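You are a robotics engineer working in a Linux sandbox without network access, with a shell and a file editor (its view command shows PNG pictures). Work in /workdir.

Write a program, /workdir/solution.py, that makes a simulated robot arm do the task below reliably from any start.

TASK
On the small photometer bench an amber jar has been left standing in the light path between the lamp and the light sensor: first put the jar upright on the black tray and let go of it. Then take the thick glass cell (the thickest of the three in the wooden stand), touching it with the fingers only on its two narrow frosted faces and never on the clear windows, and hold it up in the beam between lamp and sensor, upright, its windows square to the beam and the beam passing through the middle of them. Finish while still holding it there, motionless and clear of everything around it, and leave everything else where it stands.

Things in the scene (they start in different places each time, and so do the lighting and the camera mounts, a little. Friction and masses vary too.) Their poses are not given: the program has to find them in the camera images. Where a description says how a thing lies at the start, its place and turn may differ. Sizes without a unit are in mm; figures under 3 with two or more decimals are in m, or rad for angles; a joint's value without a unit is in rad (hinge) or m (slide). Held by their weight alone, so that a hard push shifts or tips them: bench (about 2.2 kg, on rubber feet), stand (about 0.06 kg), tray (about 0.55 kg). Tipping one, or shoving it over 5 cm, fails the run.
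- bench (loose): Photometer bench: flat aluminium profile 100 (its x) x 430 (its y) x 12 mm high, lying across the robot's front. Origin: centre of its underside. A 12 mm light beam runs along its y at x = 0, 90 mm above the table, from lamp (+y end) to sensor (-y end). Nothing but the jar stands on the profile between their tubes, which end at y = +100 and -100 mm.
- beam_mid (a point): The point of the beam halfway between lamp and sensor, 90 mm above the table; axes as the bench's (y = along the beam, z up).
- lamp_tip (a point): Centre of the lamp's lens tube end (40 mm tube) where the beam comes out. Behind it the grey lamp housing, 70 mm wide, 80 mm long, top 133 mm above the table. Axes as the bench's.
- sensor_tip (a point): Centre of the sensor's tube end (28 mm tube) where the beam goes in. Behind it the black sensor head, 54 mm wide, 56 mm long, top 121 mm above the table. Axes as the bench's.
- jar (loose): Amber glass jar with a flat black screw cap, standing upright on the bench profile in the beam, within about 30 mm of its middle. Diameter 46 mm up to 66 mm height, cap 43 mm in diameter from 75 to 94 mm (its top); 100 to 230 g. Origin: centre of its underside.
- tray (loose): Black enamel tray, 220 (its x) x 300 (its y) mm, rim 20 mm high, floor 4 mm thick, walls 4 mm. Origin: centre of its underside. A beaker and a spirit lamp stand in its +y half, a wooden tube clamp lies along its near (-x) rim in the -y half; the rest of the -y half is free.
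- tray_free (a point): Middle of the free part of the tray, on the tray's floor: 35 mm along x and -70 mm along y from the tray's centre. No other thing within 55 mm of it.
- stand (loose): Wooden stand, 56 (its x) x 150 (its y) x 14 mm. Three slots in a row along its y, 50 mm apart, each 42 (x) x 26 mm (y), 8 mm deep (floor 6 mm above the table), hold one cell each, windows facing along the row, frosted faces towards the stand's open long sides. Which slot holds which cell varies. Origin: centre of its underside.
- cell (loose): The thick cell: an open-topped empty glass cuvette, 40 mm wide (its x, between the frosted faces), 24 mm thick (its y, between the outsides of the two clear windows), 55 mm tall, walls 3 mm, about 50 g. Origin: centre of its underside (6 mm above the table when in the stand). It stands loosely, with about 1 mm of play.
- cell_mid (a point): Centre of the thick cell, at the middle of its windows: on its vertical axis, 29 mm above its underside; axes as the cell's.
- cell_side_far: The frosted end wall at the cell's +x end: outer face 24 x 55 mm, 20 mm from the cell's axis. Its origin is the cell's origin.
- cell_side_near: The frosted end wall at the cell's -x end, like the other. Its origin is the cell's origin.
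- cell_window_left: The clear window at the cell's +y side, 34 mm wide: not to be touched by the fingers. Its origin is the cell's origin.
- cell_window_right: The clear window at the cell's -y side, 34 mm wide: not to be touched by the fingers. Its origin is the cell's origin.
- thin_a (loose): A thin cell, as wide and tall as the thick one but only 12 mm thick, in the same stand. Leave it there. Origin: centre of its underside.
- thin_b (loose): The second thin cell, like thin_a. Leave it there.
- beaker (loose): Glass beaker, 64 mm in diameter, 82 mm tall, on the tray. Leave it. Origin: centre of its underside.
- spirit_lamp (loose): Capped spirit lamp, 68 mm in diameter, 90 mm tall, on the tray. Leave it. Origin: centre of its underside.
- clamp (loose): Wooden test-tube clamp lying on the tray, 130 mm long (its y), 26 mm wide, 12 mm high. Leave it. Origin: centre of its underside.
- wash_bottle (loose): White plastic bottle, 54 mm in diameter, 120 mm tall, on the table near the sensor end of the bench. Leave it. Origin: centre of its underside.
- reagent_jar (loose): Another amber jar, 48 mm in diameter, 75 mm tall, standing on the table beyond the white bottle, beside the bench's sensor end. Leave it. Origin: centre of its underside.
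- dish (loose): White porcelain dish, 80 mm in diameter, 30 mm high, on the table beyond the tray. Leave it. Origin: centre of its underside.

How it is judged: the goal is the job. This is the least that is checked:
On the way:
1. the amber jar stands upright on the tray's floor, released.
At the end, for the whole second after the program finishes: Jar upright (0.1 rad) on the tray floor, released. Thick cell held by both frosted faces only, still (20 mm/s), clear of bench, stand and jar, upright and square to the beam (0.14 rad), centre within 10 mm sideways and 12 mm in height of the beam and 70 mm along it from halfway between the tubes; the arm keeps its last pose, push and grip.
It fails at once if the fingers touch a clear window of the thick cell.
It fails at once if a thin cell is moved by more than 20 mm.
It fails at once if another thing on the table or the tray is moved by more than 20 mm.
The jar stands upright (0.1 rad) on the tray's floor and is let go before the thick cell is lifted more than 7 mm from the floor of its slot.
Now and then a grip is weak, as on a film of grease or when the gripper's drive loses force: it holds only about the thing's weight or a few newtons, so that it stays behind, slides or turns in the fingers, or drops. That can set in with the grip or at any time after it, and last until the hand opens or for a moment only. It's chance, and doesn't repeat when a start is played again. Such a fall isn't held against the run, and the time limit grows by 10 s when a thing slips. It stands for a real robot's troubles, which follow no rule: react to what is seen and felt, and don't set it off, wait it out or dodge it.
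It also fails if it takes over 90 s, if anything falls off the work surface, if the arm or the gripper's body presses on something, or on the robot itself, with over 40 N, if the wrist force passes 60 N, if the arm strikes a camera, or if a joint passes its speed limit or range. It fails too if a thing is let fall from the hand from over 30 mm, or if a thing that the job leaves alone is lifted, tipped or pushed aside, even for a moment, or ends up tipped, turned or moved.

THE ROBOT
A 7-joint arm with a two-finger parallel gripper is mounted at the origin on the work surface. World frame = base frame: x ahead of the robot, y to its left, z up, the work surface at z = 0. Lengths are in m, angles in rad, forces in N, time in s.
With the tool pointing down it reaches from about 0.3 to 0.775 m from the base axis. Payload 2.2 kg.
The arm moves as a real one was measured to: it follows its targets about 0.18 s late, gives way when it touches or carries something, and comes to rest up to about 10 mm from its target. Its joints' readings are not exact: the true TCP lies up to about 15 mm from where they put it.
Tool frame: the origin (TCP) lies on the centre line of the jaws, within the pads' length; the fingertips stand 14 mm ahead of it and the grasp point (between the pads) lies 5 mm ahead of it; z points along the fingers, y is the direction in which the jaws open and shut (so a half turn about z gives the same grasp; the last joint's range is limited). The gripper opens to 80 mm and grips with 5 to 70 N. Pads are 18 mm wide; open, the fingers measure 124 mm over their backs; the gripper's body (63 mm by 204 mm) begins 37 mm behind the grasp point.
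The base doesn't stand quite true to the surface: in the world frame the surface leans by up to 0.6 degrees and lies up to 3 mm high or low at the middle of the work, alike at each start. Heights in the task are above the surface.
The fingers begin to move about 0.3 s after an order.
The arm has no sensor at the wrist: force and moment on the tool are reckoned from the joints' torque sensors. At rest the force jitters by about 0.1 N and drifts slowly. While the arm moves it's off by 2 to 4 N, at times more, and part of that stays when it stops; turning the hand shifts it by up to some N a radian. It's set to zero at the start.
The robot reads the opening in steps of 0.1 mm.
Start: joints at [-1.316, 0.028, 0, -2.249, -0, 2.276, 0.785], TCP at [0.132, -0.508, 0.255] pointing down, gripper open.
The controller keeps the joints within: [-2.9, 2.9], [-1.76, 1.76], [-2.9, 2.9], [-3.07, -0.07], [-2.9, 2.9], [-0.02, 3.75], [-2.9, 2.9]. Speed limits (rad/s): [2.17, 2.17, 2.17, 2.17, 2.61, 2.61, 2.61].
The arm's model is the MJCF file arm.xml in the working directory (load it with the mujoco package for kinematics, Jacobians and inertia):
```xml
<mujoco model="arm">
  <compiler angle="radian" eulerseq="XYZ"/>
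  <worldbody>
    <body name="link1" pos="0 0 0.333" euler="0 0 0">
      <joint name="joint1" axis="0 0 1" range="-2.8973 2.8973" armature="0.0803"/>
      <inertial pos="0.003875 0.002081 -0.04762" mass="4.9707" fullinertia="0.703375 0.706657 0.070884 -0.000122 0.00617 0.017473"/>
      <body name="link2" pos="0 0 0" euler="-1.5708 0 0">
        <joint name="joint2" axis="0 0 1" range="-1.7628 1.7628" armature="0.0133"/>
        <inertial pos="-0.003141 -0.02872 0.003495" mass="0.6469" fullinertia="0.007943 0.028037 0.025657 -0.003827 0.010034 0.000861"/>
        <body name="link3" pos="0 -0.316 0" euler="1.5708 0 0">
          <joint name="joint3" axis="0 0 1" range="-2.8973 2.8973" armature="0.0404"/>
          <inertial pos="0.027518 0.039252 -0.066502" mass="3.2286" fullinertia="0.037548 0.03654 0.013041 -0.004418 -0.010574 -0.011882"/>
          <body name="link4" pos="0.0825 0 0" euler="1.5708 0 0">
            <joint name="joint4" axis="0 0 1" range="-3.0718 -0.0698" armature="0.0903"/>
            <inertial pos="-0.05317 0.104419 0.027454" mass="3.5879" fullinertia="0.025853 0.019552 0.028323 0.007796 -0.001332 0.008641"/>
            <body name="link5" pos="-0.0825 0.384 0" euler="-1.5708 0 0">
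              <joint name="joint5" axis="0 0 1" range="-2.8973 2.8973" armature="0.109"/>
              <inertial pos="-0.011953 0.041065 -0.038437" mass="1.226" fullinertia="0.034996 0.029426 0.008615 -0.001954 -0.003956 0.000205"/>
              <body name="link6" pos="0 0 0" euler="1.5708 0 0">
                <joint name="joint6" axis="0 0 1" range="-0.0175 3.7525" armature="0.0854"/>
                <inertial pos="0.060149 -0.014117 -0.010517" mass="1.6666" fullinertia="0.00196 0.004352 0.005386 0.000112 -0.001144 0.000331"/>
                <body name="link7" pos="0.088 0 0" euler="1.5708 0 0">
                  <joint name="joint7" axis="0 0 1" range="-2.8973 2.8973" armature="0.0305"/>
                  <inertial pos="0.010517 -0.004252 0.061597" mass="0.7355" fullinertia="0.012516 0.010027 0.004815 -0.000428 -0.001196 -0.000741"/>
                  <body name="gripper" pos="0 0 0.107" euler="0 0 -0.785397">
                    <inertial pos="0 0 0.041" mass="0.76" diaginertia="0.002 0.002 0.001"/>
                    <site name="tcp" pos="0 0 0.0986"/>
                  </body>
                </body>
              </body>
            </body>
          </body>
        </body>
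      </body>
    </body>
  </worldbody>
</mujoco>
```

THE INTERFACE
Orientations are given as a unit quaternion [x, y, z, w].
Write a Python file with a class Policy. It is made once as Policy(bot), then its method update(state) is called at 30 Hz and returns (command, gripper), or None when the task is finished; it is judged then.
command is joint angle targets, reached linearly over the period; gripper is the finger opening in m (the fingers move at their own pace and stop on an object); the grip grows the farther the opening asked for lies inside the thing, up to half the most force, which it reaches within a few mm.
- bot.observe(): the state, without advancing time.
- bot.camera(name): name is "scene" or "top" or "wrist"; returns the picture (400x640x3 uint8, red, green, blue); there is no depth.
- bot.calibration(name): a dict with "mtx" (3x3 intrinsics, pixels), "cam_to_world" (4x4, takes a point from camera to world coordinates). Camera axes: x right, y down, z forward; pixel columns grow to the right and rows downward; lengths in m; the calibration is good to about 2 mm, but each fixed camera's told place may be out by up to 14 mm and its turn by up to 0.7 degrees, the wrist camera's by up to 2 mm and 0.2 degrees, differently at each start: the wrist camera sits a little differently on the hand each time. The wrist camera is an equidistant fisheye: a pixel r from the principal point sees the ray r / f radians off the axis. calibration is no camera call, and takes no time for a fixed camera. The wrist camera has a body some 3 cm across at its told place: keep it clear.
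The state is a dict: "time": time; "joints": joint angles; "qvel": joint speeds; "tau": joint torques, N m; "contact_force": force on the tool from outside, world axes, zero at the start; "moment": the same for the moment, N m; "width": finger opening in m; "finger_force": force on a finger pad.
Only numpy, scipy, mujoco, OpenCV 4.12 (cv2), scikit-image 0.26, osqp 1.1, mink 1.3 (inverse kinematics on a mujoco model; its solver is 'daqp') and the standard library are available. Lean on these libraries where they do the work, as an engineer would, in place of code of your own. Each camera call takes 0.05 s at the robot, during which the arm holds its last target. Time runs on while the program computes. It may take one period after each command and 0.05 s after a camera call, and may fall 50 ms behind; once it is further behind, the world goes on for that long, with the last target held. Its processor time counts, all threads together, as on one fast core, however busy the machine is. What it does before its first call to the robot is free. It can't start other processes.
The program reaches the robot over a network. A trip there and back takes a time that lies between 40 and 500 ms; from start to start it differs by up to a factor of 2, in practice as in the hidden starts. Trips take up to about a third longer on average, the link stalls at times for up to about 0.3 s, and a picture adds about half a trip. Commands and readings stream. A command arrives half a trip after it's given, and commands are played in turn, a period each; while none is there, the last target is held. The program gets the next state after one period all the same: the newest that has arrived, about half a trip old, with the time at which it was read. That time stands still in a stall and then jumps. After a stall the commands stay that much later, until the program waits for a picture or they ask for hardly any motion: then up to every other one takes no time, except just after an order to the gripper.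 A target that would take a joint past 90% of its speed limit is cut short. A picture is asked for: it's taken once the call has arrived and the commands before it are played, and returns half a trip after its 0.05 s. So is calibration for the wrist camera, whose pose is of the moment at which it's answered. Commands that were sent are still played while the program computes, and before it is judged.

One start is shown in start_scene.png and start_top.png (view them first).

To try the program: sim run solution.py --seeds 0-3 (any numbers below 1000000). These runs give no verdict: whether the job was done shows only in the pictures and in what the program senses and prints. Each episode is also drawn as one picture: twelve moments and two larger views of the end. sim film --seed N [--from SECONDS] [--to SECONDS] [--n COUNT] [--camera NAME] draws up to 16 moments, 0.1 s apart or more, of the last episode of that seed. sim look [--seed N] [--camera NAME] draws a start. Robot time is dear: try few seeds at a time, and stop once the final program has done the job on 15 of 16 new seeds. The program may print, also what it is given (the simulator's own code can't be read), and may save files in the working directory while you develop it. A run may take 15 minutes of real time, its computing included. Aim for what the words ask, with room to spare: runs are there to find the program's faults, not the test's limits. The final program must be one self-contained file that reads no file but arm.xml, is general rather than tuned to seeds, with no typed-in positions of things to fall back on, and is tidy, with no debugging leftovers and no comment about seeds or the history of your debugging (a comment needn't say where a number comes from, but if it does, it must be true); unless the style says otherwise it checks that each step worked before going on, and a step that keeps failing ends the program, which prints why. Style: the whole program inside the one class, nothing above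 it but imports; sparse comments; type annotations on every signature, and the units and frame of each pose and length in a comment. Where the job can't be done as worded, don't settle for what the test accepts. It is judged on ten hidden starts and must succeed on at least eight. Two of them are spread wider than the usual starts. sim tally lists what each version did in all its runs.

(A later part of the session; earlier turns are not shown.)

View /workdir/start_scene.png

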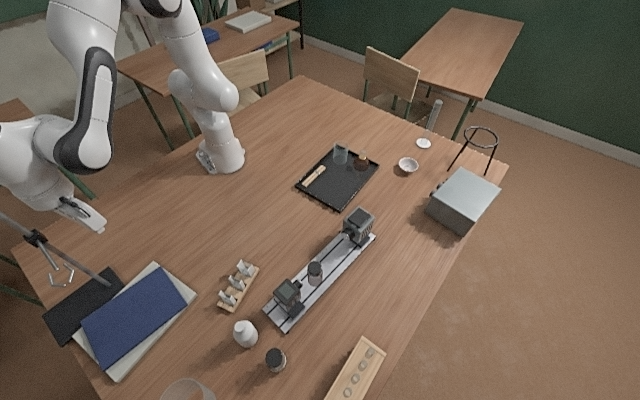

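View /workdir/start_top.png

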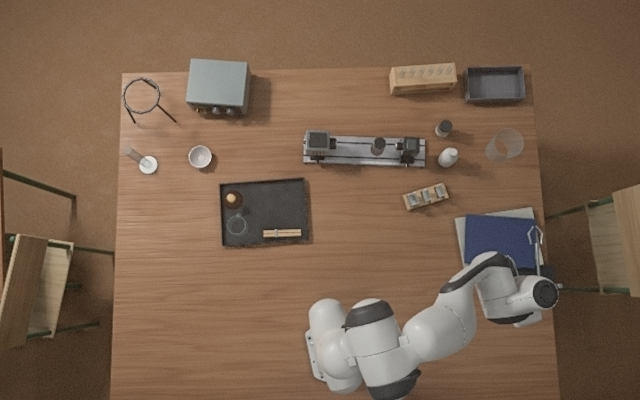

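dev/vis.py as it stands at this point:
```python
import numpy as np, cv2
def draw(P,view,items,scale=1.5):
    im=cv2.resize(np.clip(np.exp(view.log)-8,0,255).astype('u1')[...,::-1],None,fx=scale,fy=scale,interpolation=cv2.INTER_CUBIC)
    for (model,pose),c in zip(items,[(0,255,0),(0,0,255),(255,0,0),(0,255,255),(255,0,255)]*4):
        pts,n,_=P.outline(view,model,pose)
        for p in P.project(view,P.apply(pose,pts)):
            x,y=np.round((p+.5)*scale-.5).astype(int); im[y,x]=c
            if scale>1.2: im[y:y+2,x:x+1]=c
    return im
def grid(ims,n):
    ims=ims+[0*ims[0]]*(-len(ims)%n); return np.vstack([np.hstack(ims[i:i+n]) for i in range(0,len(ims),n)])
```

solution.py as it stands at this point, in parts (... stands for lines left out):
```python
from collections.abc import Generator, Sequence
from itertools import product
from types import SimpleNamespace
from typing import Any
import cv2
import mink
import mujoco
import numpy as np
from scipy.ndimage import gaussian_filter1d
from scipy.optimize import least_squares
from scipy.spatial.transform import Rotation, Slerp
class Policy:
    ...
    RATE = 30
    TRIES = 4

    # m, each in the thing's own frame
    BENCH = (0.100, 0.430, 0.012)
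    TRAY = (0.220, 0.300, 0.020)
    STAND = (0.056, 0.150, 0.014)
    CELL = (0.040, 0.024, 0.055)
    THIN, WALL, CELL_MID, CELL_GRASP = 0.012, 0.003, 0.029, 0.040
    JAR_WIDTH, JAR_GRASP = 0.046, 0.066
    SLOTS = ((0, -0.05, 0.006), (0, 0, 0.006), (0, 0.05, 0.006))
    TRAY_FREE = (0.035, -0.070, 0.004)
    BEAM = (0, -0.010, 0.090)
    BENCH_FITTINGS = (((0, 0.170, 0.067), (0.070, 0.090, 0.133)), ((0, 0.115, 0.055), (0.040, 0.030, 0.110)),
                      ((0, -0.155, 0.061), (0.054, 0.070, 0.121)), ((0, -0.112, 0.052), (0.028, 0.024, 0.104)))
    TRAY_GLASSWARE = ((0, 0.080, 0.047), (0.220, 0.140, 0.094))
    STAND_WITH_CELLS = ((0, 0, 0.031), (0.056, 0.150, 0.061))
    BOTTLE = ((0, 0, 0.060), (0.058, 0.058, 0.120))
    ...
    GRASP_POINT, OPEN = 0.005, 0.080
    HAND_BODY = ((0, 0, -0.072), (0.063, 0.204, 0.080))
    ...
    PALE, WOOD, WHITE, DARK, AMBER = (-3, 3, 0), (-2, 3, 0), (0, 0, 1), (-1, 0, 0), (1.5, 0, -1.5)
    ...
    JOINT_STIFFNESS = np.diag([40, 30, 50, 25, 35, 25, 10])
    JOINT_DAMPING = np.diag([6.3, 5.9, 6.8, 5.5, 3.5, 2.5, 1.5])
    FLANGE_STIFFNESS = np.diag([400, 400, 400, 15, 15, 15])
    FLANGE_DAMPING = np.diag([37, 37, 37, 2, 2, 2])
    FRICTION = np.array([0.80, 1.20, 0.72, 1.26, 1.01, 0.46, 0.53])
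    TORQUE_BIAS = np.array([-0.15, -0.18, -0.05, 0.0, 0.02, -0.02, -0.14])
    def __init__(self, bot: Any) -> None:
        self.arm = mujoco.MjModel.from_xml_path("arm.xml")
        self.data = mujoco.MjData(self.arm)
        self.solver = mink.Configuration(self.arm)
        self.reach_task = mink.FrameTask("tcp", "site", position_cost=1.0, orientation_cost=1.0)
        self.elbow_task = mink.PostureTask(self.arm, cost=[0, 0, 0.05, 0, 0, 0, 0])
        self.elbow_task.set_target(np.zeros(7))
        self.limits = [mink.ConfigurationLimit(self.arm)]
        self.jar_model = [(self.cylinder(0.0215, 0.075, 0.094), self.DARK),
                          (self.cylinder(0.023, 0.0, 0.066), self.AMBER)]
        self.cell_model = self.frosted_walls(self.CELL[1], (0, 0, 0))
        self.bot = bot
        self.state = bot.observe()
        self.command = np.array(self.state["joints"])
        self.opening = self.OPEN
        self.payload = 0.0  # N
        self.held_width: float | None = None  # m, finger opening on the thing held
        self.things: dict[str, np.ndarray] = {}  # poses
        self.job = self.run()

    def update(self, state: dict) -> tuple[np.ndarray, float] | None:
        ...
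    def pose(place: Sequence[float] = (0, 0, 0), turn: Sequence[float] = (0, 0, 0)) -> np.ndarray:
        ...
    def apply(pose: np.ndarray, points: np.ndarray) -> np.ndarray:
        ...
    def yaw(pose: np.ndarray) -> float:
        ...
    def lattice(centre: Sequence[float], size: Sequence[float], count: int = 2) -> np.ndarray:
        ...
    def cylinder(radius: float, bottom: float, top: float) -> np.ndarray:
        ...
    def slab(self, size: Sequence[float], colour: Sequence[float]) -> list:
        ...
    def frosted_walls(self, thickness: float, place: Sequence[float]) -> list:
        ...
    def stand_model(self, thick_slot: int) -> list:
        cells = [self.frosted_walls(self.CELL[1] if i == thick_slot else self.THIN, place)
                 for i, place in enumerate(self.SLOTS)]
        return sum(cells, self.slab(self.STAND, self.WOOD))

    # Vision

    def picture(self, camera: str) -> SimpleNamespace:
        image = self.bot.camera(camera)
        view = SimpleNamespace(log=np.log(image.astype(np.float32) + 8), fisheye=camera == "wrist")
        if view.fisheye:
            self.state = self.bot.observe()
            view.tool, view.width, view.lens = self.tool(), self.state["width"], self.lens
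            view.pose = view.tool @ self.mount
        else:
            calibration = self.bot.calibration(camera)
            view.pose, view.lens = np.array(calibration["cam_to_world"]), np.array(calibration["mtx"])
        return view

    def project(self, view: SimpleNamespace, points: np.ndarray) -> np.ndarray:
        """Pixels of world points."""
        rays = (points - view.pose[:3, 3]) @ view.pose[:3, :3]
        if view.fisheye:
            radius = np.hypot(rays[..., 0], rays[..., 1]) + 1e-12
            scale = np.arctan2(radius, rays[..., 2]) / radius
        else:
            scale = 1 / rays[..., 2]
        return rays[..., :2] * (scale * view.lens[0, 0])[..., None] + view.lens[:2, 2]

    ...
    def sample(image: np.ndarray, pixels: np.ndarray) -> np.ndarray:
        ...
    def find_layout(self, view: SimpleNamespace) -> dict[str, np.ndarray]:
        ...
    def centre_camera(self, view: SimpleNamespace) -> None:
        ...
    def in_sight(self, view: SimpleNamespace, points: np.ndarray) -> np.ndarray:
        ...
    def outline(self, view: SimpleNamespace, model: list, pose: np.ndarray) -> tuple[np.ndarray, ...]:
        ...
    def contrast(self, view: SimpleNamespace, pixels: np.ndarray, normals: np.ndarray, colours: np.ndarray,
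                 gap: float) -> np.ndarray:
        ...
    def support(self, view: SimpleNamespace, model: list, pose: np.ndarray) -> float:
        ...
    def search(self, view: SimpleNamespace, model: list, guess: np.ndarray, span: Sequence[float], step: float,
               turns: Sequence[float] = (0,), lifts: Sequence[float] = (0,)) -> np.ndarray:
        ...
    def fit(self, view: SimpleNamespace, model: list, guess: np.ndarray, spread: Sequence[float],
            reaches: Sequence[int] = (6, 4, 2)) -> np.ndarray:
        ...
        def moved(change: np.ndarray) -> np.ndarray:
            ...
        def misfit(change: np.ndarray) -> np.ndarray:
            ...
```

```bash
cd /workdir; python - <<'E'
s=open('solution.py').read()
job='''# The job

    def run(self) -> Generator:
        yield from self.survey()
        yield from self.clear_jar()
        yield from self.present_cell()
        print(f"Done at {self.state['time']:.1f} s: the jar is on the tray and the thick cell is in the beam.")

    def survey(self) -> Generator:
        """Finds stand, tray and bench from above, then measures each with the wrist camera."""
        calibration = self.bot.calibration("wrist")
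        self.lens = np.array(calibration["mtx"])
        self.mount = np.linalg.inv(self.tool()) @ calibration["cam_to_world"]  # camera in the tool frame
        rough = self.find_layout(self.top_view())

        start, lookout = self.tool(), self.hand_over(rough["stand"] @ self.pose((0, -0.045, 0)), 0.160)
        away = self.pose((*(0.3 * (lookout - start)[:2, 3]), 0.02)) @ start
        half_turned = self.pose(0.3 * away[:3, 3] + 0.7 * lookout[:3, 3] + (0, 0, 0.02), (np.pi, 0, 0))
        self.opening = 0.0
        yield from self.move([away, half_turned, lookout], self.FAST)
        view = yield from self.wrist_view()
        self.centre_camera(view)
        self.opening = self.OPEN
        self.stand = yield from self.measure("stand", self.slab(self.STAND, self.WOOD), rough["stand"], 0.06, view)
        yield from self.choose_cell(view)

        offset = self.pose((*(self.stand - rough["stand"])[:2, 3], 0))  # the top camera's error, world frame
        self.bottle = offset @ rough["bottle"]
        yield from self.fly(self.hand_over(offset @ rough["tray"] @ self.pose((0, -0.04, 0)), 0.25))
        self.tray = yield from self.measure("tray", self.slab(self.TRAY, self.PALE), offset @ rough["tray"], 0.04)
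        yield from self.fly(self.hand_over(offset @ rough["bench"] @ self.pose((0, -0.025, 0)), 0.21))
        view = yield from self.wrist_view()
        self.bench = yield from self.measure("bench", self.bench_model, offset @ rough["bench"], 0.035, view)
        guess = self.bench @ self.pose((0, 0, self.BENCH[2]))
        self.jar.pose = self.search(view, self.jar.model, guess, (0.03, 0.055), 0.002)

    def measure(self, name: str, model: list, guess: np.ndarray, span: float,
                view: SimpleNamespace | None = None) -> Generator:
        """Returns the pose of a piece of furniture that stands within `span` (m) of `guess`."""
        for _ in range(2):
            view = view or (yield from self.wrist_view())
            pose = self.search(view, model, guess, (span, span), 0.003, (-0.05, 0, 0.05), (-0.012, 0, 0.012))
            pose = self.fit(view, model, pose, self.LOOSE)
            if self.support(view, model, pose) > 0.45:
                return pose
            view = None
        raise RuntimeError(f"the wrist camera does not show the {name}")

    def choose_cell(self, view: SimpleNamespace) -> Generator:
        """Tries the thick cell in each slot, and looks from the side too if none stands out."""
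        models = [self.stand_model(slot) for slot in range(3)]
        votes = np.zeros(3)
        for side in (-0.04, 0.04, None):
            poses = [self.fit(view, model, self.stand, self.LOOSE, (4, 2)) for model in models]
            votes += [self.support(view, model, pose) for model, pose in zip(models, poses)]
            _, second, self.slot = np.argsort(votes)
            if votes[self.slot] - votes[second] > 0.05:
                self.stand = poses[self.slot]
                self.cell.pose = self.stand @ self.pose(self.SLOTS[self.slot])
                return
            if side is not None:
                yield from self.move([self.hand_over(self.stand @ self.pose((side, -0.06, 0)), 0.160)], self.FAST)
                view = yield from self.wrist_view()
        raise RuntimeError("cannot tell the thick cell from the thin ones")

    def clear_jar(self) -> Generator:
        spot = self.tray @ self.pose(self.TRAY_FREE)
        for _ in range(self.TRIES):
            if (yield from self.pick(self.jar)) and (yield from self.carry(spot, self.JAR_CARRY)):
                yield from self.set_down(spot)
            else:
                yield from self.give_way()
            yield from self.find_again(self.jar)
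            place = np.linalg.solve(self.tray, self.jar.pose)[:3, 3]  # tray frame
            if (abs(place[:2]) < np.array(self.TRAY[:2]) / 2 - 0.02).all() and place[2] < 0.012:
                return
        raise RuntimeError("the jar keeps slipping")

    def present_cell(self) -> Generator:
        for _ in range(self.TRIES):
            if ((yield from self.pick(self.cell)) and (yield from self.carry(self.beam_pose(), self.CELL_CARRY))
                    and (yield from self.hold_in_beam())):
                return
            yield from self.give_way()
            yield from self.find_again(self.cell)
        raise RuntimeError("the cell keeps slipping")

    def beam_pose(self) -> np.ndarray:
        """The cell's pose when the beam passes through the middle of its windows."""
        return self.bench @ self.pose(self.BEAM) @ self.pose((0, 0, -self.CELL_MID))

    def hold_in_beam(self) -> Generator:
        """Corrects the hold until two pictures in a row show it right; returns False on a slip."""
        confirmed = False
        for _ in range(6):
            if not confirmed and not (yield from self.move([self.beam_pose() @ np.linalg.inv(self.grip)], self.SLOW)):
                return False
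            view = yield from self.wrist_view()
            if not self.still_held(view):
                return False
            bench = self.fit(view, self.bench_model, self.bench, (0.004, 0.004, 0.004, 0.004, 0.004, 0.01))
            if self.support(view, self.bench_model, bench) < 0.4:
                raise RuntimeError("the wrist camera has lost the bench")
            self.bench = bench
            error = np.linalg.solve(self.beam_pose(), self.cell.pose)  # the cell in its goal's frame
            turn = Rotation.from_matrix(error[:3, :3]).magnitude()
            right = (abs(error[:3, 3]) < (0.003, 0.01, 0.003)).all() and turn < 0.04
            if right and confirmed:
                return True
            confirmed = right
            yield from self.wait(0.3 * confirmed)
        raise RuntimeError("the cell does not come to rest in the beam")

    # Handling

    def pick(self, thing: SimpleNamespace) -> Generator:
        """Centres the hand on a standing thing, grips and lifts it; returns whether it came along."""
        lean = self.choose_lean(thing)
        self.opening = min(self.OPEN, thing.width + 0.026 + 0.08 * abs(lean))
        hover = self.pose((0, 0, thing.height - thing.grasp + 0.024))  # world frame
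        yield from self.fly(hover @ self.hand_over(self.leaning(thing, lean), thing.grasp))
        for attempt in range(5):
            view = yield from self.wrist_view()
            if attempt == 0:
                thing.pose = self.search(view, thing.model, thing.pose, (0.007, 0.005), 0.001)
            thing.pose = self.fit(view, thing.model, thing.pose, thing.spread, (4, 2))
            if self.support(view, thing.model, thing.pose) < thing.least_support:
                raise RuntimeError(f"the {thing.name} is not where it was seen")
            grasp = self.hand_over(self.leaning(thing, lean), thing.grasp)
            error = np.linalg.solve(grasp, view.tool)  # the tool in its goal's frame
            if (abs(error[:3, 3]) < (0.002, thing.play * (1 + attempt / 4), 0.003)).all() and abs(self.yaw(error)) < 0.02:
                break
            yield from self.move([hover @ grasp, grasp] if attempt == 0 else [grasp], self.SLOW)
        else:
            raise RuntimeError(f"the hand does not centre on the {thing.name}")

        # The fingers stop short of the cell's windows even if it slides out from between them.
        yield from self.work_fingers(thing.squeeze)
        self.held, self.held_width = thing, self.state["width"]
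        self.grip = np.linalg.solve(view.tool, self.leaning(thing, lean))  # the thing in the tool frame
        if abs(self.held_width - thing.width) > 0.004 or self.slipping():
            return False
        self.payload = thing.weight
        drawn_out = self.leaning(thing, lean) @ self.pose((0, 0, 0.016))
        raised = self.at_height(thing.pose, thing.carry)
        path = [pose @ np.linalg.inv(self.grip) for pose in (drawn_out, raised)]
        if not (yield from self.move(path, self.SLOW)):
            return False
        return self.still_held((yield from self.wrist_view()))

    def leaning(self, thing: SimpleNamespace, lean: float) -> np.ndarray:
        """The thing's pose when tipped over its bottom edge by `lean`, about its y axis."""
        edge = np.array([np.sign(lean) * thing.width / 2, 0, 0])
        return thing.pose @ self.pose(edge, (0, lean, 0)) @ self.pose(-edge)

    def choose_lean(self, thing: SimpleNamespace) -> float:
        """The least sideways lean of the hand that keeps its body clear of the tall things."""
        body = self.lattice(*self.HAND_BODY, 12)
        tall = [(self.bench, box) for box in self.BENCH_FITTINGS] + [(self.bottle, self.BOTTLE)]
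        leans = [0.0] + [side * size for size in np.arange(0.04, 0.29, 0.04) for side in (-1, 1)]
        room = [self.clearance(self.apply(self.hand_over(self.leaning(thing, lean), thing.grasp), body), tall).min()
                for lean in leans]
        if max(room) <= 0:
            raise RuntimeError(f"no room for the hand at the {thing.name}")
        return leans[int(np.argmax(np.minimum(room, 0.008)))]

    def slipping(self) -> bool:
        return self.held is not None and (abs(self.state["width"] - self.held_width) > 0.0015
                                          or self.state["finger_force"] < 10)

    def still_held(self, view: SimpleNamespace) -> bool:
        """Measures the held thing's pose; returns whether it still sits in the fingers as gripped."""
        thing, expected = self.held, view.tool @ self.grip
        pose = self.search(view, thing.model, expected, (0, 0), 0.001, lifts=np.arange(-0.026, 0.003, 0.001))
        thing.pose = self.fit(view, thing.model, pose, (0.001, 0.003, 0.003, 0.05, 0.005, 0.005), (4, 2))
        change = np.linalg.solve(expected, thing.pose)
        return not self.slipping() and np.linalg.norm(change[:3, 3]) < 0.005

    def carry(self, goal: np.ndarray, height: float) -> Generator:
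        """Takes the held thing to above `goal`, its underside `height` (m) over the table if a way is free."""
        ends = np.array([self.at_height(pose, height)[:3, 3] for pose in (self.tool() @ self.grip, goal)])
        start, end = self.apply(np.linalg.inv(self.bench), ends)  # bench frame, as are the routes
        routes = [[start, end]]
        for lane in (-0.10, -0.13, -0.17):
            entry, leave = (lane, *start[1:]), (lane, *end[1:])
            routes += [[start, entry, end], [start, leave, end], [start, entry, leave, end]]
        routes = [self.apply(self.bench, np.array(route)) for route in routes]
        in_the_way = [(pose, box) for pose, box in self.obstacles() if box[0][2] + box[1][2] / 2 > height - 0.005]
        needed = min(0.07, self.clearance(ends, in_the_way).min() - 0.002)
        free = [route for route in routes
                if self.clearance(np.linspace(route[:-1], route[1:], 30).reshape(-1, 3), in_the_way).min() > needed]
        over = np.array([ends[0], ends[0] + (0, 0, 0.15 - height), ends[1] + (0, 0, 0.15 - height), ends[1]])
        lengths = [np.linalg.norm(np.diff(route, axis=0), axis=1).sum() for route in free]
        route = free[int(np.argmin(lengths))] if free else over
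        path = [self.pose(place - goal[:3, 3]) @ goal @ np.linalg.inv(self.grip) for place in route[1:]]
        return (yield from self.move(path, self.CARRY))

    def set_down(self, spot: np.ndarray) -> Generator:
        """Lowers the held thing until the surface stops the arm, then lets go."""
        touch = spot @ np.linalg.inv(self.grip)
        self.held, thing = None, self.held
        for depth in np.arange(0.007, 0.045, 0.008):
            goal = self.pose((0, 0, -depth)) @ touch
            yield from self.move([goal], self.SLOW)
            yield from self.come_to_rest()
            if self.tool()[2, 3] - goal[2, 3] > 0.003:
                break
        else:
            raise RuntimeError(f"found no surface under the {thing.name}")
        thing.pose = self.pose((0, 0, spot[2, 3] - (self.tool() @ self.grip)[2, 3])) @ self.tool() @ self.grip
        yield from self.let_go()

    def let_go(self) -> Generator:
        self.held, self.payload = None, 0.0
        self.command = self.drive(self.joints, np.zeros(7), np.zeros(7))
        yield from self.work_fingers(min(self.OPEN, self.held_width + 0.026))

    def give_way(self) -> Generator:
        """After a slip: stands the thing on the nearest flat place if it is still held, and opens the hand."""
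        thing = self.held
        print(f"The {thing.name} slipped at {self.state['time']:.1f} s.")
        yield from self.come_to_rest()
        yield from self.let_go()

    def find_again(self, thing: SimpleNamespace) -> Generator:
        """Backs off and finds the thing standing near where it was let go."""
        yield from self.move([self.pose((0, 0, 0.07)) @ self.tool()], self.CARRY)
        view = yield from self.wrist_view()
        thing.pose = self.fit(view, thing.model, thing.pose, thing.spread, (4, 2))
        self.support(view, thing.model, thing.pose)

    def obstacles(self) -> list:
        """(pose, box) of everything that a held thing or the hand could meet."""
        return [(self.bench, box) for box in self.BENCH_FITTINGS] + [
            (self.bottle, self.BOTTLE), (self.tray, self.TRAY_GLASSWARE), (self.stand, self.STAND_WITH_CELLS)]

    def clearance(self, points: np.ndarray, obstacles: list) -> np.ndarray:
        """Distance (m) from each world point to the nearest obstacle, negative inside one."""
        gaps = np.array([abs(self.apply(np.linalg.inv(pose), points) - centre) - np.array(size) / 2
                         for pose, (centre, size) in obstacles])
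        return (np.linalg.norm(np.maximum(gaps, 0), axis=-1) + np.minimum(gaps.max(-1), 0)).min(0)

    def at_height(self, pose: np.ndarray, height: float) -> np.ndarray:
        """The pose moved up or down to `height` (m) over the table."""
        return self.pose((0, 0, self.table_level(pose[:3, 3]) + height - pose[2, 3])) @ pose

    def table_level(self, place: np.ndarray) -> float:
        """World z of the table near a world point, from the furniture that stands on it."""
        known = np.array([pose[:3, 3] for pose in (self.bench, self.tray, self.stand)])
        return float(np.average(known[:, 2], weights=1 / (np.linalg.norm(known[:, :2] - place[:2], axis=1) + 0.01) ** 3))

    def hand_over(self, pose: np.ndarray, height: float) -> np.ndarray:
        """Tool pose with the grasp point `height` (m) up a thing's z axis and the jaws along its x."""
        return pose @ self.pose((0, 0, height + self.GRASP_POINT), np.array([1, 1, 0]) * np.pi / np.sqrt(2))'''
motion='''# Motion

    def tool(self) -> np.ndarray:
        """Tool pose: as last measured at rest, or as planned since."""
        self.data.qpos[:] = self.joints
        mujoco.mj_kinematics(self.arm, self.data)
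        site = self.data.site("tcp")
        return self.pose(site.xpos, Rotation.from_matrix(site.xmat.reshape(3, 3)).as_rotvec())

    def drive(self, joints: np.ndarray, speed: np.ndarray, acceleration: np.ndarray) -> np.ndarray:
        """Joint targets, led by as much as the soft arm would trail through friction, damping and load."""
        self.data.qpos[:] = joints
        mujoco.mj_forward(self.arm, self.data)
        jacobian, inertial = np.zeros((6, 7)), np.zeros(7)
        mujoco.mj_jacBody(self.arm, self.data, jacobian[:3], jacobian[3:], self.arm.body("gripper").id)
        mujoco.mj_mulM(self.arm, self.data, inertial, acceleration)
        torque = (inertial + (self.JOINT_DAMPING + jacobian.T @ self.FLANGE_DAMPING @ jacobian) @ speed
                  + self.FRICTION * np.clip(speed / 0.002, -1, 1) + self.TORQUE_BIAS + jacobian[2] * self.payload)
        return joints + np.linalg.solve(self.JOINT_STIFFNESS + jacobian.T @ self.FLANGE_STIFFNESS @ jacobian, torque)

    def plan(self, path: Sequence[np.ndarray], speed: float) -> np.ndarray:
        """Joint angles for each period along straight legs through tool poses, at `speed` (m/s), corners rounded."""
        poses = np.array([self.tool(), *path])
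        places, turns = poses[:, :3, 3], Rotation.from_matrix(poses[:, :3, :3])
        legs = np.diff(places, axis=0)
        durations = np.max([np.linalg.norm(legs, axis=1) / speed, abs(legs[:, 2]) / 0.2, np.full(len(legs), 0.1),
                            (turns[1:] * turns[:-1].inv()).magnitude() / min(1.4, 8 * speed)], axis=0)
        knots = np.r_[0, np.cumsum(durations)]
        times = np.linspace(0, knots[-1], int(knots[-1] * self.RATE) + 2)[1:]
        self.solver.update(self.joints)
        track = [self.joints]
        for time, turn in zip(times, Slerp(knots, turns)(times).as_rotvec()):
            goal = self.pose([np.interp(time, knots, axis) for axis in places.T], turn)
            self.reach_task.set_target(mink.SE3.from_matrix(goal))
            for _ in range(2):
                step = mink.solve_ik(self.solver, [self.reach_task, self.elbow_task], 1, "daqp", 1e-4, limits=self.limits)
                self.solver.integrate_inplace(step, 1)
            track.append(self.solver.q)
        if np.linalg.norm(self.reach_task.compute_error(self.solver)) > 0.003:
            raise RuntimeError("a place is out of the arm's reach")
        blur = 3 if speed <= self.SLOW else 4  # periods
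        return gaussian_filter1d(np.pad(track, ((3 * blur, 3 * blur), (0, 0)), "edge"), blur, axis=0, mode="nearest",
                                 truncate=3)

    def move(self, path: Sequence[np.ndarray], speed: float) -> Generator:
        """Follows tool poses at `speed` (m/s); stops early and returns False if the held thing slips."""
        track = self.plan(path, speed)
        speeds = np.gradient(track, axis=0) * self.RATE
        for self.joints, velocity, acceleration in zip(track, speeds, np.gradient(speeds, axis=0) * self.RATE):
            if self.slipping():
                break
            self.command = self.drive(self.joints, velocity, acceleration)
            yield
        self.command = self.drive(self.joints, np.zeros(7), np.zeros(7))
        yield from self.wait(0.1)
        return not self.slipping()

    def fly(self, goal: np.ndarray) -> Generator:
        """Moves the empty hand to a tool pose, above everything on the way."""
        start = self.tool()
        if np.linalg.norm((goal - start)[:2, 3]) < 0.015:
            path = []
        else:
            path = [self.pose((0, 0, max(0, self.CRUISE - pose[2, 3]))) @ pose for pose in (start, goal)]
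        yield from self.move([*path, goal], self.FAST)

    def wait(self, seconds: float) -> Generator:
        for _ in range(round(seconds * self.RATE)):
            yield

    def come_to_rest(self, with_picture: bool = False) -> Generator:
        """Waits until all commands are played and the arm is still; returns a wrist picture if asked."""
        for _ in range(10):
            # Both calls are answered only after the commands sent before them.
            answer = self.bot.camera("wrist") if with_picture else self.bot.calibration("wrist")
            self.state = self.bot.observe()
            if np.abs(self.state["qvel"]).max() < 0.015:
                planned, self.joints = self.tool(), np.array(self.state["joints"])
                if np.linalg.norm((self.tool() - planned)[:3, 3]) > 0.035:
                    raise RuntimeError("something is in the arm's way")
                return answer
            yield from self.wait(0.1)
        raise RuntimeError("the arm does not come to rest")

    def work_fingers(self, opening: float) -> Generator:
        """Moves the fingers to `opening` (m), or onto whatever is between them."""
        closing, self.opening = opening < self.opening, opening
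        widths, deadline = [], self.state["time"] + 2.5
        while self.state["time"] < deadline:
            yield
            widths.append(self.state["width"])
            if abs(widths[-1] - opening) < 0.001:
                return
            if closing and self.state["finger_force"] > 15 and np.ptp(widths[-5:]) < 0.0003:
                return
        if not closing:
            raise RuntimeError("the hand does not open")'''
s=s.replace('#JOB',job).replace('#MOTION',motion)
a=s.index('    def picture('); b=s.index('    def project(')
s=s[:a]+'''    def top_view(self) -> SimpleNamespace:
        image, calibration = self.bot.camera("top"), self.bot.calibration("top")
        return SimpleNamespace(log=np.log(image.astype(np.float32) + 8), fisheye=False,
                               lens=np.array(calibration["mtx"]), pose=np.array(calibration["cam_to_world"]))

    def wrist_view(self) -> Generator:
        image = yield from self.come_to_rest(with_picture=True)
        return SimpleNamespace(log=np.log(image.astype(np.float32) + 8), fisheye=True, lens=self.lens,
                               pose=self.tool() @ self.mount, tool=self.tool(), width=self.state["width"])

'''+s[b:]
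a=s.index('        self.jar_model ='); b=s.index('        self.job =')
s=s[:a]+'''        tubes = [(self.cylinder(radius, *ends)[:, [0, 2, 1]] + (0, 0, self.BEAM[2]), self.DARK)
                 for radius, ends in ((0.020, (0.103, 0.126)), (0.014, (-0.128, -0.106)))]
        self.bench_model = self.slab(self.BENCH, self.PALE) + tubes
        # m in the thing's frame, weight in N; `play` is how far off centre the jaws may close on it.
        self.jar = SimpleNamespace(
            name="jar", width=0.046, height=0.094, grasp=0.066, squeeze=0.036, play=0.002, weight=1.6,
            carry=self.JAR_CARRY, spread=(0.004, 0.004, 0.004, 0.002, 0.002, 1e-4), least_support=0.1,
            model=[(self.cylinder(0.0215, 0.075, 0.094), self.DARK), (self.cylinder(0.023, 0, 0.066), self.AMBER)])
        self.cell = SimpleNamespace(
            name="cell", width=0.040, height=0.055, grasp=0.040, squeeze=0.035, play=0.0006, weight=0.5,
            carry=self.CELL_CARRY, spread=(0.003, 0.002, 0.001, 0.002, 0.002, 0.01), least_support=0.1,
            model=self.frosted_walls(self.CELL[1], (0, 0, 0)))
        self.held: SimpleNamespace | None = None
        self.payload = 0.0  # N
        self.opening = self.OPEN
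        self.bot = bot
        self.state = bot.observe()
        self.command = self.joints = np.array(self.state["joints"])
'''+s[b:]
s=s.replace('''    THIN, WALL, CELL_MID, CELL_GRASP = 0.012, 0.003, 0.029, 0.040
    JAR_WIDTH, JAR_GRASP = 0.046, 0.066
''','''    THIN, WALL, CELL_MID = 0.012, 0.003, 0.029
''').replace('''    TRIES = 4
''','''    TRIES = 4
    FAST, CARRY, SLOW = 0.35, 0.16, 0.06  # m/s
    CRUISE = 0.19  # m, world z of the empty tool between places
    JAR_CARRY, CELL_CARRY = 0.042, 0.074  # m, underside over the table
    LOOSE = (0.01, 0.01, 0.01, 0.015, 0.015, 0.05)  # doubt of a rough pose in its own frame: x, y, z, three turns
''')
open('solution.py','w').write(s)
E
cat > dev/hook.py <<'E'

import pickle as _pk, time as _tm
np.set_printoptions(precision=4,suppress=True,linewidth=170)
_Base=Policy
def _s(T): return np.r_[T[:3,3]*1000,Rotation.from_matrix(T[:3,:3]).as_euler('xyz')*1000].round(1)
class Policy(_Base):
    def __init__(s,bot):
        s.L=[];s.V=[];s.T=[];s.tag=None; super().__init__(bot)
    def note(s,*a): s.T.append(f"{s.state['time']:5.1f} "+' '.join(str(x) for x in a))
    def update(s,st):
        try:
            r=super().update(st)
        except Exception:
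            import traceback; traceback.print_exc(); s.T.append(traceback.format_exc()); r=None
        s.L.append((st,s.joints.copy(),s.command.copy(),s.opening))
        if r is not None and 'inject' in globals(): r=inject(s,st,r)
        if r is None:
            V=[dict(v.__dict__,log=np.round(np.exp(v.log)-8).astype('u1')) for v in s.V]
            _pk.dump(dict(L=s.L,V=V,T=s.T,mount=s.mount,top=s.top),open(f'/workdir/data/run_{s.tag}_{int(_tm.time())%100000}.pk','wb')); print('saved',s.tag)
        return r
    def top_view(s):
        v=super().top_view(); s.top=v; return v
    def find_layout(s,v):
        r=super().find_layout(v); s.tag='%03d_%03d'%(r['stand'][0,3]*1000,-r['stand'][1,3]*1000); s.note({k:_s(x)[[0,1,5]] for k,x in r.items()}); return r
    def come_to_rest(s,with_picture=False):
        p=s.tool(); r=yield from super().come_to_rest(with_picture); e=np.linalg.solve(p,s.tool())
        s.note('rest err(tool)',_s(e),'F',s.state['contact_force'].round(1),'w',round(s.state['width']*1000,1),round(s.state['finger_force'],1)); return r
    def wrist_view(s):
        v=yield from super().wrist_view(); v.items=[]; v.time=s.state['time']; s.V.append(v); s.note('--- view',len(s.V)-1); return v
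    def support(s,v,m,p):
        r=super().support(v,m,p); v.items.append((m,p)); s.note('   support',len(m),round(r,3),_s(p)); return r
    def still_held(s,v):
        r=super().still_held(v); s.support(v,s.held.model,s.held.pose); s.note('   in hand',r,_s(np.linalg.solve(v.tool@s.grip,s.held.pose))); return r
    def choose_lean(s,t):
        r=super().choose_lean(t); s.note('lean',t.name,r); return r
    def hold_in_beam(s):
        r=yield from super().hold_in_beam(); e=_s(np.linalg.solve(s.beam_pose(),s.cell.pose)); s.note('BEAM',r,e); print('beam error mm/mrad',e); return r
E
cat > dev/go.sh <<'E'
cd /workdir; cat solution.py dev/hook.py $2 > dev/logged.py; sim run dev/logged.py --seeds $1
E
cat > dev/show.py <<'E'
import sys; sys.path.insert(0,'.')
import numpy as np, pickle, cv2, glob, os
from types import SimpleNamespace as NS
from solution import Policy
from vis import *
np.set_printoptions(precision=4,suppress=True,linewidth=170); cv2.setNumThreads(1)
P=Policy(NS(observe=lambda:{'joints':np.zeros(7)}))
def files(tag=''): return sorted(glob.glob(f'data/run_{tag}*'),key=os.path.getmtime)
def load(f):
    D=pickle.load(open(f,'rb')); D['V']=[NS(**dict(v,log=np.log(v['log'].astype('f4')+8))) for v in D['V']]; P.mount=D['mount']; return D
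if __name__=='__main__':
    D=load(files(sys.argv[1] if len(sys.argv)>1 else '')[-1]); print('\n'.join(D['T']))
    idx=eval(sys.argv[2]) if len(sys.argv)>2 else range(len(D['V']))
    sc=1 if len(idx)>6 else 1.5
    cv2.imwrite('m.png',grid([cv2.putText(draw(P,D['V'][i],D['V'][i].items[-2:],sc),f"{i} {D['V'][i].time:.1f}",(5,20),0,.6,(255,255,0)) for i in idx],3 if sc==1 else 2))
E
sh dev/go.sh 1; python dev/show.py
```

View /workdir/m.png

```text
seed 1: ran (42.31 s, 1.07 s of it while the program computed)
  peaks (forces smoothed over 0.04 s; joint_speed as a share of its limit): {'wrist_N': 9.51, 'joint_speed': 0.47}
  printed:
    beam error mm/mrad [-0.5 -0.6  2.5  0.2 -2.6 -2.8]
    Done at 40.8 s: the jar is on the tray and the thick cell is in the beam.
    saved 420_254
seed 1 drawn, picture: /workdir/pics/film_6_1.png
1 run
  0.0 {'bench': array([565. , 160. , 182.6]), 'tray': array([300., 400.,  50.]), 'stand': array([ 420. , -255. , -331.9]), 'bottle': array([ 595., -390.,    0.])}
  4.4 rest err(tool) [ 0.7 -0.2 -0.2 -0.1 -0.  -0.7] F [-4.1  9.1  0.6] w 0.4 0.0
  4.4 --- view 0
  4.4    support 1 0.976 [ 430.2 -291.5   10.5   -1.2   -0.2 -333.6]
  4.4    support 7 0.614 [ 430.2 -291.4    9.7  -18.4   -4.5 -333.9]
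  4.4    support 7 0.791 [ 430.3 -291.5    9.5  -21.5   -6.4 -333.8]
  4.4    support 7 0.7 [ 430.2 -291.5    9.8  -13.5   -6.1 -332.3]
  8.0 rest err(tool) [-0.4  1.3  0.6  0.5 -0.5  1.4] F [-4.3  7.3  0.8] w 80.0 0.0
  8.0 --- view 1
  8.0    support 1 0.954 [324.3 372.5   3.6  -7.2 -10.5  52.1]
 10.6 rest err(tool) [-0.5  0.2 -0.  -0.5  0.   0.2] F [-3.6  8.1  0.7] w 80.0 0.0
 10.6 --- view 2
 10.6    support 3 0.555 [583.9 129.8   8.5 -11.2  -0.7 168.8]
 10.6 lean jar 0.0
 12.4 rest err(tool) [-0.4  0.  -0.2 -0.5 -0.1  0.3] F [-3.7  6.6  2. ] w 72.0 0.0
 12.4 --- view 3
 12.4    support 2 0.427 [581.6  91.6  20.6 -11.   -1.2 168.8]
 14.6 rest err(tool) [-0.2 -0.  -0.6 -0.6 -0.1  0.1] F [-4.1  8.9  1.2] w 72.0 0.0
 14.6 --- view 4
 14.6    support 2 0.614 [581.4  93.3  20.4 -10.9  -1.6 168.8]
 17.2 rest err(tool) [-0.2 -0.3 -0.3  0.1 -0.3  0.4] F [-5.7  8.1 -2. ] w 44.8 35.0
 17.2 --- view 5
 17.2    support 2 0.621 [581.3  92.5  48.5 -18.5  -2.6 168.5]
 17.2    in hand True [ 0.  -0.5 -2.2 -7.3 -1.1 -0. ]
 21.8 rest err(tool) [ 0.2  3.4 -8.9 -7.9  4.9  1. ] F [-5.5  7.7  5.8] w 44.8 35.0
 24.4 rest err(tool) [-0.7  1.  -0.2 -0.6 -0.6  0.9] F [-4.6  8.5 -2. ] w 70.8 0.0
 24.4 --- view 6
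 24.4    support 2 0.566 [367.9 303.5   5.   -2.2 -18.5  51.1]
 24.4 lean cell 0.0
 28.2 rest err(tool) [ 0.8 -0.4 -0.2  0.   0.  -0.4] F [-1.3 10.2  1.1] w 66.0 0.0
 28.2 --- view 7
 28.2    support 2 0.668 [ 431.7 -289.6   15.3  -21.6   -6.5 -330.5]
 30.1 rest err(tool) [ 1.  -0.5 -0.6 -0.1 -0.  -0.5] F [-2.7  8.1  1.4] w 66.0 0.0
 30.1 --- view 8
 30.1    support 2 0.739 [ 432.1 -288.7   14.6  -21.7   -6.7 -327.8]
 33.4 rest err(tool) [ 0.5 -0.5 -0.7 -0.2 -0.2  0.1] F [-3.3  8.1 -0.9] w 39.8 35.0
 33.4 --- view 9
 33.4    support 2 0.639 [ 431.6 -287.8   85.6  -16.5   -8.8 -327. ]
 33.4    in hand True [-0.3  0.2  1.5  5.4 -1.9  0.8]
 38.8 rest err(tool) [-0.2 -0.1 -0.6 -0.7  0.1  0.1] F [-2.3  6.6  0.1] w 39.8 35.0
 38.8 --- view 10
 38.8    support 2 0.487 [584.9 120.1  72.4 -11.7  -3.3 167.8]
 38.8    in hand True [-0.5 -0.3  2.2 -0.6 -1.9 -1. ]
 38.8    support 3 0.947 [584.1 129.8   6.6 -11.8  -0.7 171.2]
 40.1 rest err(tool) [-0.3  0.  -0.8 -0.8 -0.   0.9] F [-3.7  7.4  0.1] w 39.8 35.0
 40.1 --- view 11
 40.1    support 2 0.488 [585.2 120.3  70.6  -9.4  -3.7 169.4]
 40.1    in hand True [-0.5 -0.1  2.2  2.4 -2.2 -0.9]
 40.1    support 3 0.949 [584.  129.8   6.6 -12.3  -0.7 172.2]
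 40.8 rest err(tool) [ 0.  0. -0. -0.  0. -0.] F [-4.   7.7  0.2] w 39.8 35.0
 40.8 --- view 12
 40.8    support 2 0.479 [585.2 120.1  70.  -12.6  -3.3 169.4]
 40.8    in hand True [-0.5 -0.2  1.5 -0.8 -1.9 -1. ]
 40.8    support 3 0.946 [584.1 129.8   6.5 -12.8  -0.7 172.2]
 40.8 BEAM True [-0.5 -0.6  2.5  0.2 -2.6 -2.8]
```

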